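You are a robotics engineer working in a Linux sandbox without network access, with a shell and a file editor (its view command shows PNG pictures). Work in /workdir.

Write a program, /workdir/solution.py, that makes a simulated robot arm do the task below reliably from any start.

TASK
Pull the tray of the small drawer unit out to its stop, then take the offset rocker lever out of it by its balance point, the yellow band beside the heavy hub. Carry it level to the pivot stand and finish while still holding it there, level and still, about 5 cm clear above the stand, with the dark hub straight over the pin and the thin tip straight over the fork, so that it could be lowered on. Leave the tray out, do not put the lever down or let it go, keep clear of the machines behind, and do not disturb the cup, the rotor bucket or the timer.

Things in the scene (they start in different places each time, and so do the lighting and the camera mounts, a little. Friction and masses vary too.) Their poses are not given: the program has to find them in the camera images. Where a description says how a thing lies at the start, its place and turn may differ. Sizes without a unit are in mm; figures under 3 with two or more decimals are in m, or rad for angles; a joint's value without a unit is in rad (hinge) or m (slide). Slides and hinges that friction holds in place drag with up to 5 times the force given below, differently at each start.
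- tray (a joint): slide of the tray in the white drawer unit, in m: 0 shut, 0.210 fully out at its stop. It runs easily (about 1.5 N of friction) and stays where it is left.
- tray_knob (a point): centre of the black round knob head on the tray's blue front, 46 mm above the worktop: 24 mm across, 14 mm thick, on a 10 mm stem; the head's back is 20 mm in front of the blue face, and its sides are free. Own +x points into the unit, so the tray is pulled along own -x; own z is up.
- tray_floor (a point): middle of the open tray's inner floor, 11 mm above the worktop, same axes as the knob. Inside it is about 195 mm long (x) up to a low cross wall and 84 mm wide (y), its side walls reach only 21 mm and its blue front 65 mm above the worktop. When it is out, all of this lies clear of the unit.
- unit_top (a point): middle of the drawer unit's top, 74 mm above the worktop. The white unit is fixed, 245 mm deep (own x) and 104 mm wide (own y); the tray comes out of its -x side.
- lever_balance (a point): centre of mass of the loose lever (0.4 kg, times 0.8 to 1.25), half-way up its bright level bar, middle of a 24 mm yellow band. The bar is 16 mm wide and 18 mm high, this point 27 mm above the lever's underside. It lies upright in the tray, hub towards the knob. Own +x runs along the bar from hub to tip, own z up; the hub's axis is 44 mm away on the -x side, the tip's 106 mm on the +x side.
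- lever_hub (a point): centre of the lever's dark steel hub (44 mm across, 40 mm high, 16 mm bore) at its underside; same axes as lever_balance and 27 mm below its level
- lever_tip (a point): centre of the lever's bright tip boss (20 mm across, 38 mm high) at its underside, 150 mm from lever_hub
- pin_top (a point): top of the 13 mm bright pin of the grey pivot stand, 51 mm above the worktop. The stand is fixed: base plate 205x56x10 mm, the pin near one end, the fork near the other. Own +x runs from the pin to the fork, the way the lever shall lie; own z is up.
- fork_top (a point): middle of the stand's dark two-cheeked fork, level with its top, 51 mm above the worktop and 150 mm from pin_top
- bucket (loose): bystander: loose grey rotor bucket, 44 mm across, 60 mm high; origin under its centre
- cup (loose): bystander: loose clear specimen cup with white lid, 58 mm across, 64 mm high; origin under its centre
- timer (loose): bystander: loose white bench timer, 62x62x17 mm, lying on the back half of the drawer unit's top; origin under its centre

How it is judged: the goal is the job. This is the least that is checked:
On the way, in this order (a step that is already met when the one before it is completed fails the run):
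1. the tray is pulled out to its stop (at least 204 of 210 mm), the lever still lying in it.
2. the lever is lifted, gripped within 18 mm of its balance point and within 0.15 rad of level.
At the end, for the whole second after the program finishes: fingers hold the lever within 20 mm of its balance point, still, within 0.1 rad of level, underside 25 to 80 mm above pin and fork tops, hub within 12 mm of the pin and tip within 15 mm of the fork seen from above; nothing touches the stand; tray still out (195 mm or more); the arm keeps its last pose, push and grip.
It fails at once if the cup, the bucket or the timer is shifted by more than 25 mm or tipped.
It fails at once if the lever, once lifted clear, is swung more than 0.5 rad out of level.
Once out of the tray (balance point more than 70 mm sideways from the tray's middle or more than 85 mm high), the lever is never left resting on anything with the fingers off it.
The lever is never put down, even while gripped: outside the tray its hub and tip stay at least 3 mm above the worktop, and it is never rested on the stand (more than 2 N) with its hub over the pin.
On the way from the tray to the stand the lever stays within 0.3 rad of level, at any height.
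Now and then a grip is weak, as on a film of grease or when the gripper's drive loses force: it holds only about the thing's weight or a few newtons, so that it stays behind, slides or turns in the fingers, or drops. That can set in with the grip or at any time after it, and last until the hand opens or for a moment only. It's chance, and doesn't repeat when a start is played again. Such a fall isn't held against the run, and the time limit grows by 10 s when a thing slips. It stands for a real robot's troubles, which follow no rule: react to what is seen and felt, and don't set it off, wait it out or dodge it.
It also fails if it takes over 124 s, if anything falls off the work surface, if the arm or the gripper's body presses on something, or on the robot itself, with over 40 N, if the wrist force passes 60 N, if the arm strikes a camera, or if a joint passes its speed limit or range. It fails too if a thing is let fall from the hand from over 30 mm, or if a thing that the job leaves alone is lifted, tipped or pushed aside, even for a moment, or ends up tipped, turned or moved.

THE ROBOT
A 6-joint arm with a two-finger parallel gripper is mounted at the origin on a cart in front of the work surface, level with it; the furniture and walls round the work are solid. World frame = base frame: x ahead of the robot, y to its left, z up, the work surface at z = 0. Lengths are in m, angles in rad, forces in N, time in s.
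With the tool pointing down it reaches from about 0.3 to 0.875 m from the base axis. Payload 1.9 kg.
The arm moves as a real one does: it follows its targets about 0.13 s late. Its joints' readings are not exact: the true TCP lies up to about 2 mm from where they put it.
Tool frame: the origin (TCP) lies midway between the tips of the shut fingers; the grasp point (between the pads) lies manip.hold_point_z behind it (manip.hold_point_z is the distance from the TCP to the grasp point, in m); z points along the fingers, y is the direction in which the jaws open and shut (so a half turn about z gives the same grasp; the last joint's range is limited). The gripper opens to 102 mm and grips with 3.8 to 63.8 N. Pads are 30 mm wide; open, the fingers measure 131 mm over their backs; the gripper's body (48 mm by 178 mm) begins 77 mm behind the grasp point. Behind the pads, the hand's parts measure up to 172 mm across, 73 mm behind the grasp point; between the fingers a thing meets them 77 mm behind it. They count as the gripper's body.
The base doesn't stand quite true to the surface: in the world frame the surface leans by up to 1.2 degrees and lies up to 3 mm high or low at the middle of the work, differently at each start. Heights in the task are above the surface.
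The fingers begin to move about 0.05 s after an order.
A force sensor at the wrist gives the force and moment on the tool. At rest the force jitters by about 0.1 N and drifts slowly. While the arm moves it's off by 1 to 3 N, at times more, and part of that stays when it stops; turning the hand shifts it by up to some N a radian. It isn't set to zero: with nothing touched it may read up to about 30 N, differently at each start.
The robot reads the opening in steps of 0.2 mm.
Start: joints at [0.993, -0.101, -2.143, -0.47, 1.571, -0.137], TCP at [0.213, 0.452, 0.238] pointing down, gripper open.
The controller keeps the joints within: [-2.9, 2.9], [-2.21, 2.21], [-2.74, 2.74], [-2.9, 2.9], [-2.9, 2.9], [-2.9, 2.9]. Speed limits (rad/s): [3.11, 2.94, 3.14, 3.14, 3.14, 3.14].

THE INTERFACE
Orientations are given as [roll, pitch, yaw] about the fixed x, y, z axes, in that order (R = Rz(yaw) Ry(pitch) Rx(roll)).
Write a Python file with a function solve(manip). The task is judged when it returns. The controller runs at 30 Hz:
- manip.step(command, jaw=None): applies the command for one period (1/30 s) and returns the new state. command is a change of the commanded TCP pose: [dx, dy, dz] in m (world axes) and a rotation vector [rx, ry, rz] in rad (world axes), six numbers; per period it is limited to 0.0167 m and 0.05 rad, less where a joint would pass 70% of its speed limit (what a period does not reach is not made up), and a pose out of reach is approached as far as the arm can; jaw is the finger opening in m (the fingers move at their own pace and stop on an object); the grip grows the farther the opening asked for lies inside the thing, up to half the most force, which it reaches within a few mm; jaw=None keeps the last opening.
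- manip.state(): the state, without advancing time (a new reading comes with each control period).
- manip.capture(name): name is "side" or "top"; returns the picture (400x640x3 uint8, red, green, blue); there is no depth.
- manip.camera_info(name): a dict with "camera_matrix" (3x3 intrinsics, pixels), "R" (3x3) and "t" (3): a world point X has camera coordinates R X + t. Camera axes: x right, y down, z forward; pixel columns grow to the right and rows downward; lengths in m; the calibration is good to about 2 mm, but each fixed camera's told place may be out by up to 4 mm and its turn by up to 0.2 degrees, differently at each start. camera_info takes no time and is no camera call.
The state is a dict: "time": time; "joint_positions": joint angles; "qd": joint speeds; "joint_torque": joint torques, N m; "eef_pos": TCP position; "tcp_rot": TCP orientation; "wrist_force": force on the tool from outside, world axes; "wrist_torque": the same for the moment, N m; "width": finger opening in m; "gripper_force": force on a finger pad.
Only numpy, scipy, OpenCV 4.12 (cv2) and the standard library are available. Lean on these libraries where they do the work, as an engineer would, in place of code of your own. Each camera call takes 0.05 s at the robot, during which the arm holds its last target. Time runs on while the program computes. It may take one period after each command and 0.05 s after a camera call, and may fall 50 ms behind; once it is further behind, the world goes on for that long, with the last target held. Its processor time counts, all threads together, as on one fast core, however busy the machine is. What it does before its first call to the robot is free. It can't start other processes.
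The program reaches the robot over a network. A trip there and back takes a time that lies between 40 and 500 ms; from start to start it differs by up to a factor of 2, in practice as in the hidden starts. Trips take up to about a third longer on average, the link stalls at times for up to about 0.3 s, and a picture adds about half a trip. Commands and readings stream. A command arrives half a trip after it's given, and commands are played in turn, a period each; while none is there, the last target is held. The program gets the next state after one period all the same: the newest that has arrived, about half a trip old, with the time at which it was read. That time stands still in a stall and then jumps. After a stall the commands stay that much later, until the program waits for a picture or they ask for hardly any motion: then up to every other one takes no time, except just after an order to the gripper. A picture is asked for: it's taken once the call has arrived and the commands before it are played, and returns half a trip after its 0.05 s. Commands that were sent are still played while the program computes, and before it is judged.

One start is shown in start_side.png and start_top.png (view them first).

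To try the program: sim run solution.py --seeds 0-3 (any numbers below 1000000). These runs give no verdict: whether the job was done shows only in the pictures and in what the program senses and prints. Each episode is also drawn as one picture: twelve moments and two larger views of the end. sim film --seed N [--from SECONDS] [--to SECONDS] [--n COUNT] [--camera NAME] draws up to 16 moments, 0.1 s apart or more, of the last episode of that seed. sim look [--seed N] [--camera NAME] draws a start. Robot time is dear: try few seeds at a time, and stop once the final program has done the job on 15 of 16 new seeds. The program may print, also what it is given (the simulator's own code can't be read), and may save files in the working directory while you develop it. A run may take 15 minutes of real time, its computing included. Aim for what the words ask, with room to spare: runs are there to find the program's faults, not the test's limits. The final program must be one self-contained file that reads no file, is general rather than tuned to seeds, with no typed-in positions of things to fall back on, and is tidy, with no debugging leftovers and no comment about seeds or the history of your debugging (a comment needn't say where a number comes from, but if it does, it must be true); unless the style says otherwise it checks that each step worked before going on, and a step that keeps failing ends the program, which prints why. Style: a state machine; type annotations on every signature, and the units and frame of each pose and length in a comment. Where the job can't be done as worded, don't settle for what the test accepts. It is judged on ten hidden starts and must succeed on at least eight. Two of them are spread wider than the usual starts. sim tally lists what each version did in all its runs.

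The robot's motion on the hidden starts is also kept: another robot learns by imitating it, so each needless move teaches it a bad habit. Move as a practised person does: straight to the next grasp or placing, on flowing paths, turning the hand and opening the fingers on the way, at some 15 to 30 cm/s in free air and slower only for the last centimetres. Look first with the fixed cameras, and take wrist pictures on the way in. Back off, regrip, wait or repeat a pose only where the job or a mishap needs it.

View /workdir/start_side.png

View /workdir/start_top.png

```bash
cd /workdir; ls -la; sim --help; sim run --help; sim look --help; sim film --help; nproc; python3 -c "import sys;print(sys.version)"; pip list 2>/dev/null
```

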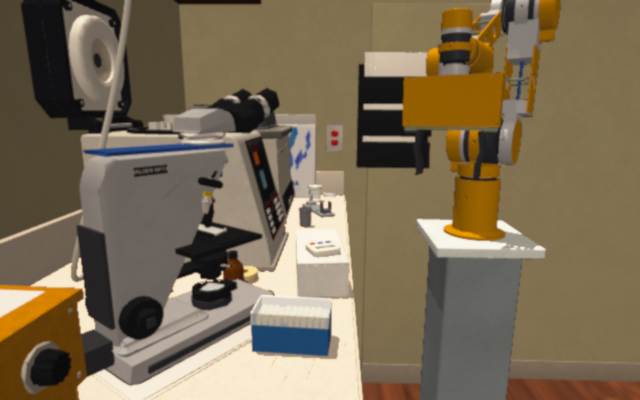

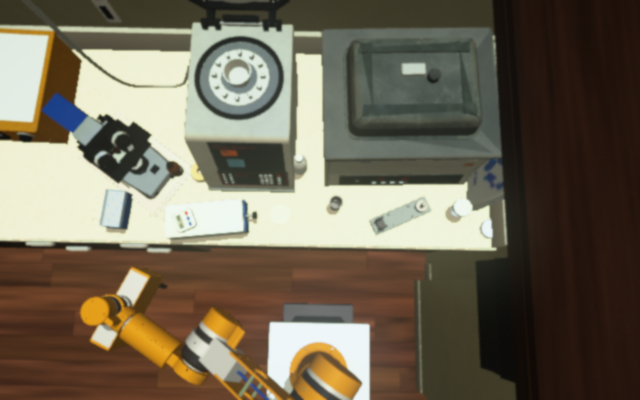

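```text
total 548
drwxr-xr-x  3 agent agent   4096 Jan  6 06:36 .
drwxr-xr-x 23 root  root    4096 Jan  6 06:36 ..
drwxr-xr-x  2 agent agent   4096 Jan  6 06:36 pics
-rw-r--r--  1 agent agent 281041 Jan  1  1970 start_side.png
-rw-r--r--  1 agent agent 262272 Jan  1  1970 start_top.png
usage: sim [-h] {run,look,film,tally} ...

positional arguments:
  {run,look,film,tally}

options:
  -h, --help            show this help message and exit
usage: sim run [-h] [--seeds SEEDS] [--film] program

positional arguments:
  program

options:
  -h, --help     show this help message and exit
  --seeds SEEDS
  --film
usage: sim look [-h] [--seed SEED] [--camera CAMERA]

options:
  -h, --help       show this help message and exit
  --seed SEED
  --camera CAMERA
usage: sim film [-h] [--seed SEED] [--from START] [--to STOP] [--n N]
                [--camera CAMERA]

options:
  -h, --help       show this help message and exit
  --seed SEED
  --from START
  --to STOP
  --n N
  --camera CAMERA
4
3.13.15 (main, Aug  5 2026, 12:25:43) [GCC 15.3.0]
```

```bash
cd /workdir; mkdir -p data; cat > grab.py <<'E'
import numpy as np, cv2, pickle, time, os
def solve(manip):
    s=manip.state()
    d={'s':s}
    for n in ('top','side'):
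        d[n]=manip.capture(n); d[n+'_i']=manip.camera_info(n)
    k=len(os.listdir('data'))
    pickle.dump(d,open('data/%d.pkl'%k,'wb'))
    print(k,manip.hold_point_z,[a for a in dir(manip) if a[0]!='_'])
    print(s, d['top_i'], d['side_i'], manip.state()['time'])
E
sim run grab.py --seeds 0-1; ls data pics; sim look --seed 2; sim look --seed 2 --camera top; sim tally
```

```text
seed 0: ran (3.13 s)
  peaks (forces smoothed over 0.04 s; joint_speed as a share of its limit): {'wrist_N': 0.02, 'joint_speed': 0.0}
  printed:
    0 0.0115 ['PlanningError', 'camera_info', 'capture', 'hold_point_z', 'state', 'step']
    {'time': 0.0, 'joint_positions': array([ 0.99298854, -0.10128975, -2.14338891, -0.46979161,  1.57080163,
           -0.13703216]), 'qd': array([ 0.00145636, -0.00082321, -0.00289025, -0.00029797, -0.0022439 ,
           -0.00022716]), 'joint_torque': array([-2.83755124e-02, -1.88226435e+01,  1.92238222e+01, -4.49401848e+00,
           -6.04567394e-03,  3.00682818e-03]), 'eef_pos': array([0.2130563 , 0.45180419, 0.23790395]), 'tcp_rot': array([-3.14138097e+00,  1.49633374e-03,  1.13002086e+00]), 'wrist_force': array([  7.24699297,  13.98961308, -23.43648552]), 'wrist_torque': array([ 0.32741028, -0.42089715, -0.14860412]), 'gripper_force': 0.0, 'width': 0.101871} {'camera_matrix': array([[421.2759753 ,   0.        , 317.66475041],
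           [  0.        , 421.2759753 , 206.3544273 ],
           [  0.        ,   0.        ,   1.        ]]), 'R': array([[ 0.00404275, -0.99995318, -0.00879142],
           [-0.9885613 , -0.00267093, -0.15079594],
           [ 0.1507654 ,  0.00930049, -0.98852582]]), 't': array([0.02763014, 0.50762185, 1.31353177])} {'camera_matrix': array([[417.64499057,   0.        , 323.3082074 ],
           [  0.        , 417.64499057, 205.72898322],
           [  0.        ,   0.        ,   1.        ]]), 'R': array([[-0.99883034, -0.04605956, -0.01471275],
           [ 0.00383803,  0.22779801, -0.97370085],
           [ 0.04819977, -0.97261842, -0.22735478]]), 't': array([0.48527605, 0.0731815 , 1.33015566])} 1.525
seed 1: ran (3.11 s)
  peaks (forces smoothed over 0.04 s; joint_speed as a share of its limit): {'wrist_N': 0.02, 'joint_speed': 0.0}
  printed:
    1 0.0115 ['PlanningError', 'camera_info', 'capture', 'hold_point_z', 'state', 'step']
    {'time': 0.0, 'joint_positions': array([ 0.99301062, -0.10127999, -2.14341639, -0.46980366,  1.57080841,
           -0.13699251]), 'qd': array([-0.00026563,  0.00080121, -0.00267394,  0.00023382,  0.00321199,
            0.00273388]), 'joint_torque': array([-2.84841760e-01, -1.82987839e+01,  1.93906246e+01, -4.51648151e+00,
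           -5.26612208e-03,  6.98008073e-03]), 'eef_pos': array([0.21304022, 0.45180252, 0.23788707]), 'tcp_rot': array([-3.14137086e+00,  1.52036453e-03,  1.13000329e+00]), 'wrist_force': array([  2.10010813, -13.2932908 ,  -6.04224334]), 'wrist_torque': array([-0.13028858,  0.06502011, -0.1685716 ]), 'gripper_force': 0.0, 'width': 0.101871} {'camera_matrix': array([[421.2759753 ,   0.        , 317.66475041],
           [  0.        , 421.2759753 , 206.3544273 ],
           [  0.        ,   0.        ,   1.        ]]), 'R': array([[-0.01913534, -0.99979237,  0.00700335],
           [-0.99373324,  0.0182469 , -0.11027825],
           [ 0.11012756, -0.00906968, -0.99387608]]), 't': array([0.01879648, 0.47701541, 1.32792156])} {'camera_matrix': array([[417.64499057,   0.        , 323.3082074 ],
           [  0.        , 417.64499057, 205.72898322],
           [  0.        ,   0.        ,   1.        ]]), 'R': array([[-0.99949686, -0.03065284,  0.00815104],
           [-0.01521697,  0.23793354, -0.97116223],
           [ 0.02782948, -0.97079763, -0.23828027]]), 't': array([0.48087654, 0.07015721, 1.35059108])} 1.5583
2 run
data:
0.pkl
1.pkl

pics:
picture: /workdir/pics/look_1.png
picture: /workdir/pics/look_2.png
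version 1, grab.py: 2 runs, on seeds 0-1; peak wrist force 0 N, highest fall 0 mm, largest shift of a thing to be left alone 0 mm
The program as it stands hasn't run.
```

```bash
cd /workdir; for s in 3 4 5 6 7 8 9 10 11 12 13; do sim look --seed $s --camera top; done; python3 -c "
import cv2,pickle,numpy as np
print(cv2.imread('pics/look_1.png').shape,cv2.imread('pics/look_2.png').shape)
ims=[]
for k in (0,1):
    d=pickle.load(open(f'data/{k}.pkl','rb'))
    ims.append(cv2.resize(d['top'][150:270,130:520,::-1],None,fx=4,fy=4,interpolation=cv2.INTER_CUBIC))
cv2.imwrite('t.png',np.vstack(ims))
ims=[]
for k in (0,1):
    d=pickle.load(open(f'data/{k}.pkl','rb'))
    ims.append(cv2.resize(d['side'][170:310,260:390,::-1],None,fx=6,fy=6,interpolation=cv2.INTER_CUBIC))
cv2.imwrite('s.png',np.hstack(ims))
"
```

View /workdir/t.png

View /workdir/s.png

View /workdir/pics/look_1.png

```text
picture: /workdir/pics/look_3.png
picture: /workdir/pics/look_4.png
picture: /workdir/pics/look_5.png
picture: /workdir/pics/look_6.png
picture: /workdir/pics/look_7.png
picture: /workdir/pics/look_8.png
picture: /workdir/pics/look_9.png
picture: /workdir/pics/look_10.png
picture: /workdir/pics/look_11.png
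picture: /workdir/pics/look_12.png
picture: /workdir/pics/look_13.png
(400, 640, 3) (400, 640, 3)
```

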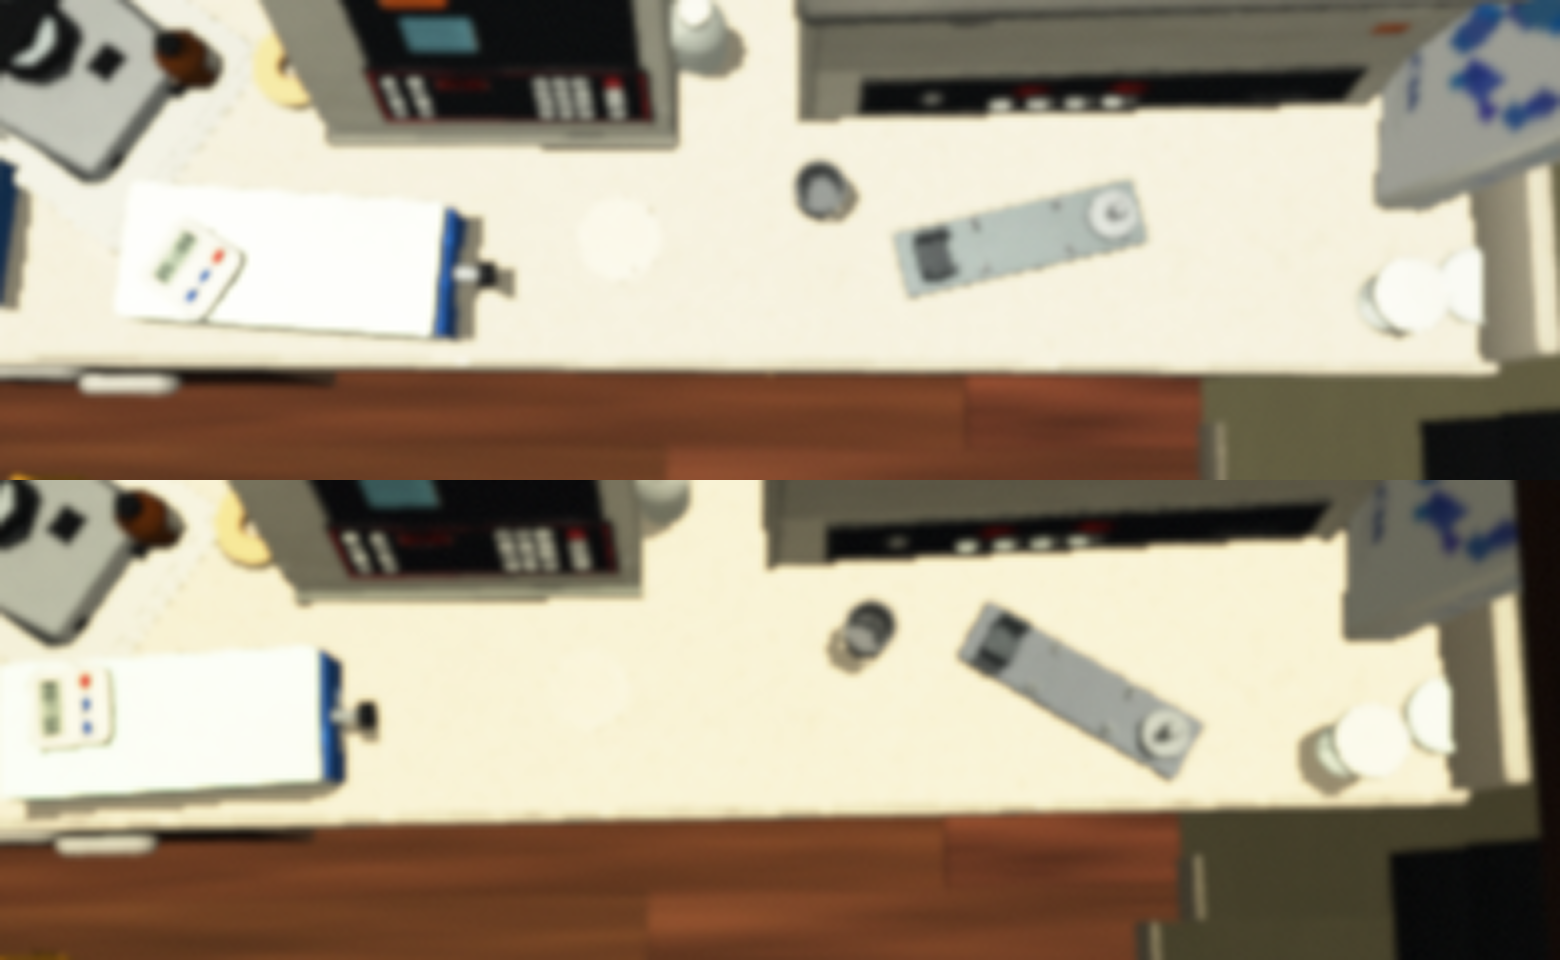

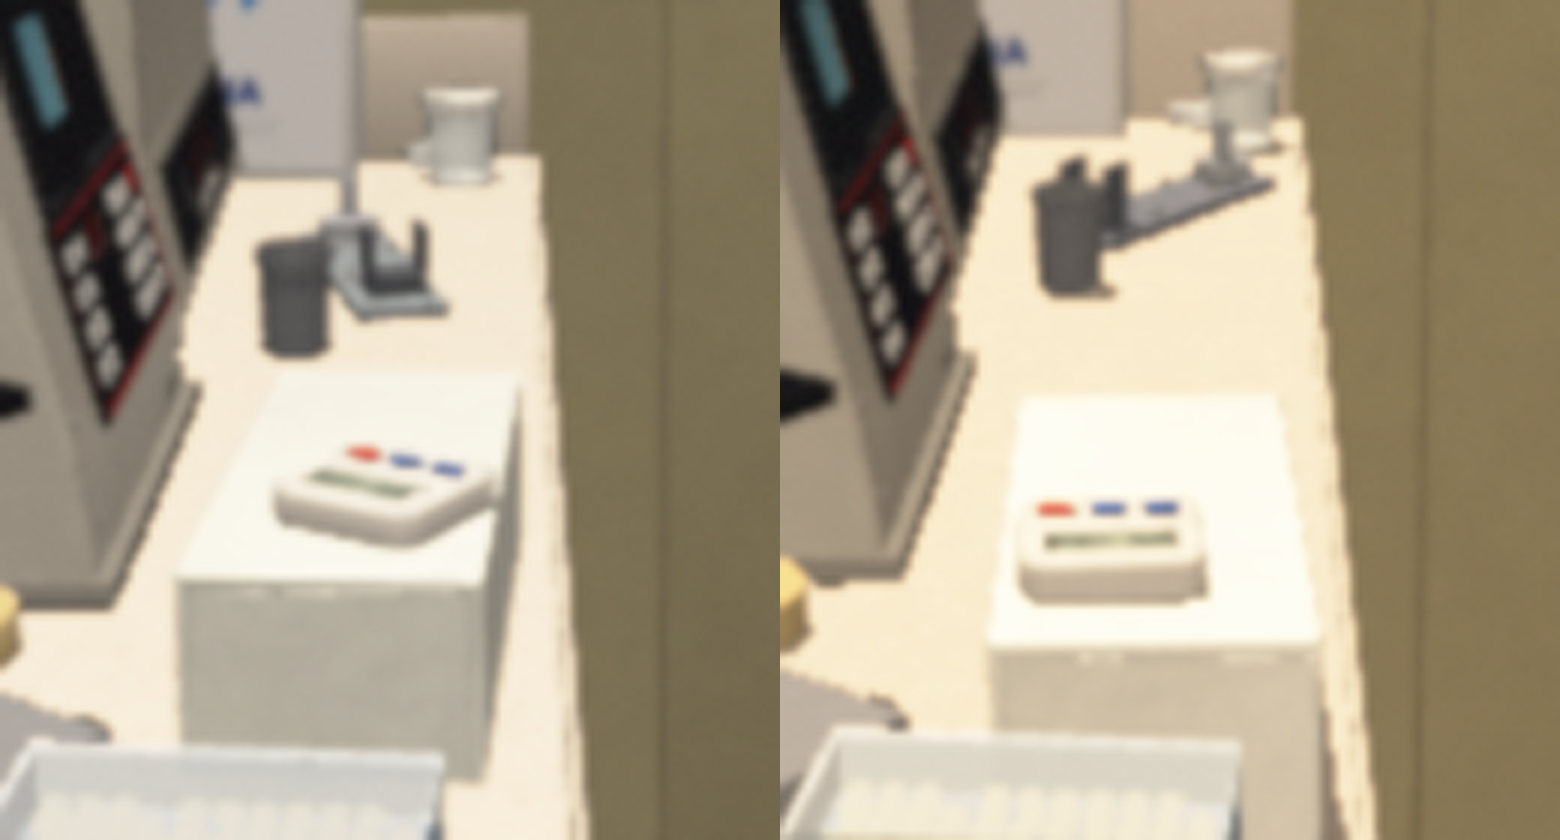

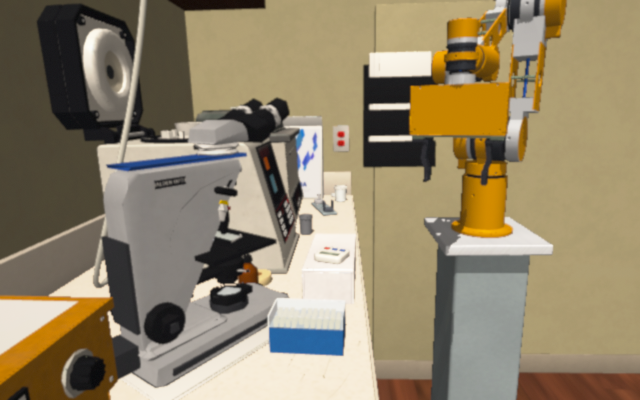

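```bash
cd /workdir; python3 -c "
import cv2,pickle,numpy as np
ims=[cv2.resize(cv2.imread(f'pics/look_{k}.png')[140:275,110:530],None,fx=2,fy=2,interpolation=cv2.INTER_CUBIC) for k in range(2,14)]
cv2.imwrite('t.png',np.hstack([np.vstack(ims[:6]),np.vstack(ims[6:])]))
for k in (0,1):
    d=pickle.load(open(f'data/{k}.pkl','rb'))
    for n in ('top','side'):
        i=d[n+'_i'];print(n,-i['R'].T@i['t'])
    i=d['top_i'];K=i['camera_matrix']
    xs=np.arange(0.85,0.25,-.001);ys=np.arange(.7,-.7,-.001)
    Y,X=np.meshgrid(ys,xs);P=np.stack([X,Y,0*X],-1)@i['R'].T+i['t'];P=P@K.T
    im=cv2.remap(d['top'][...,::-1].copy(),(P[...,0]/P[...,2]).astype('f'),(P[...,1]/P[...,2]).astype('f'),cv2.INTER_CUBIC)
    for x in np.arange(.3,.85,.1): cv2.line(im,(0,int((.85-x)*1000)),(1400,int((.85-x)*1000)),(0,255,0));cv2.putText(im,'%.1f'%x,(0,int((.85-x)*1000)),0,.5,(0,0,255))
    for y in np.arange(-.6,.7,.1): cv2.line(im,(int((.7-y)*1000),0),(int((.7-y)*1000),600),(0,255,0));cv2.putText(im,'%.1f'%y,(int((.7-y)*1000),590),0,.5,(0,0,255))
    ims[k]=im
cv2.imwrite('s.png',np.vstack(ims[:2]))
"
```

View /workdir/t.png

View /workdir/s.png

```text
top [0.30366847 0.01676819 1.37525029]
side [0.42031438 1.2994149  0.38081389]
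top [0.32814498 0.02213234 1.37226226]
side [0.44411593 1.30919809 0.3860336 ]
```

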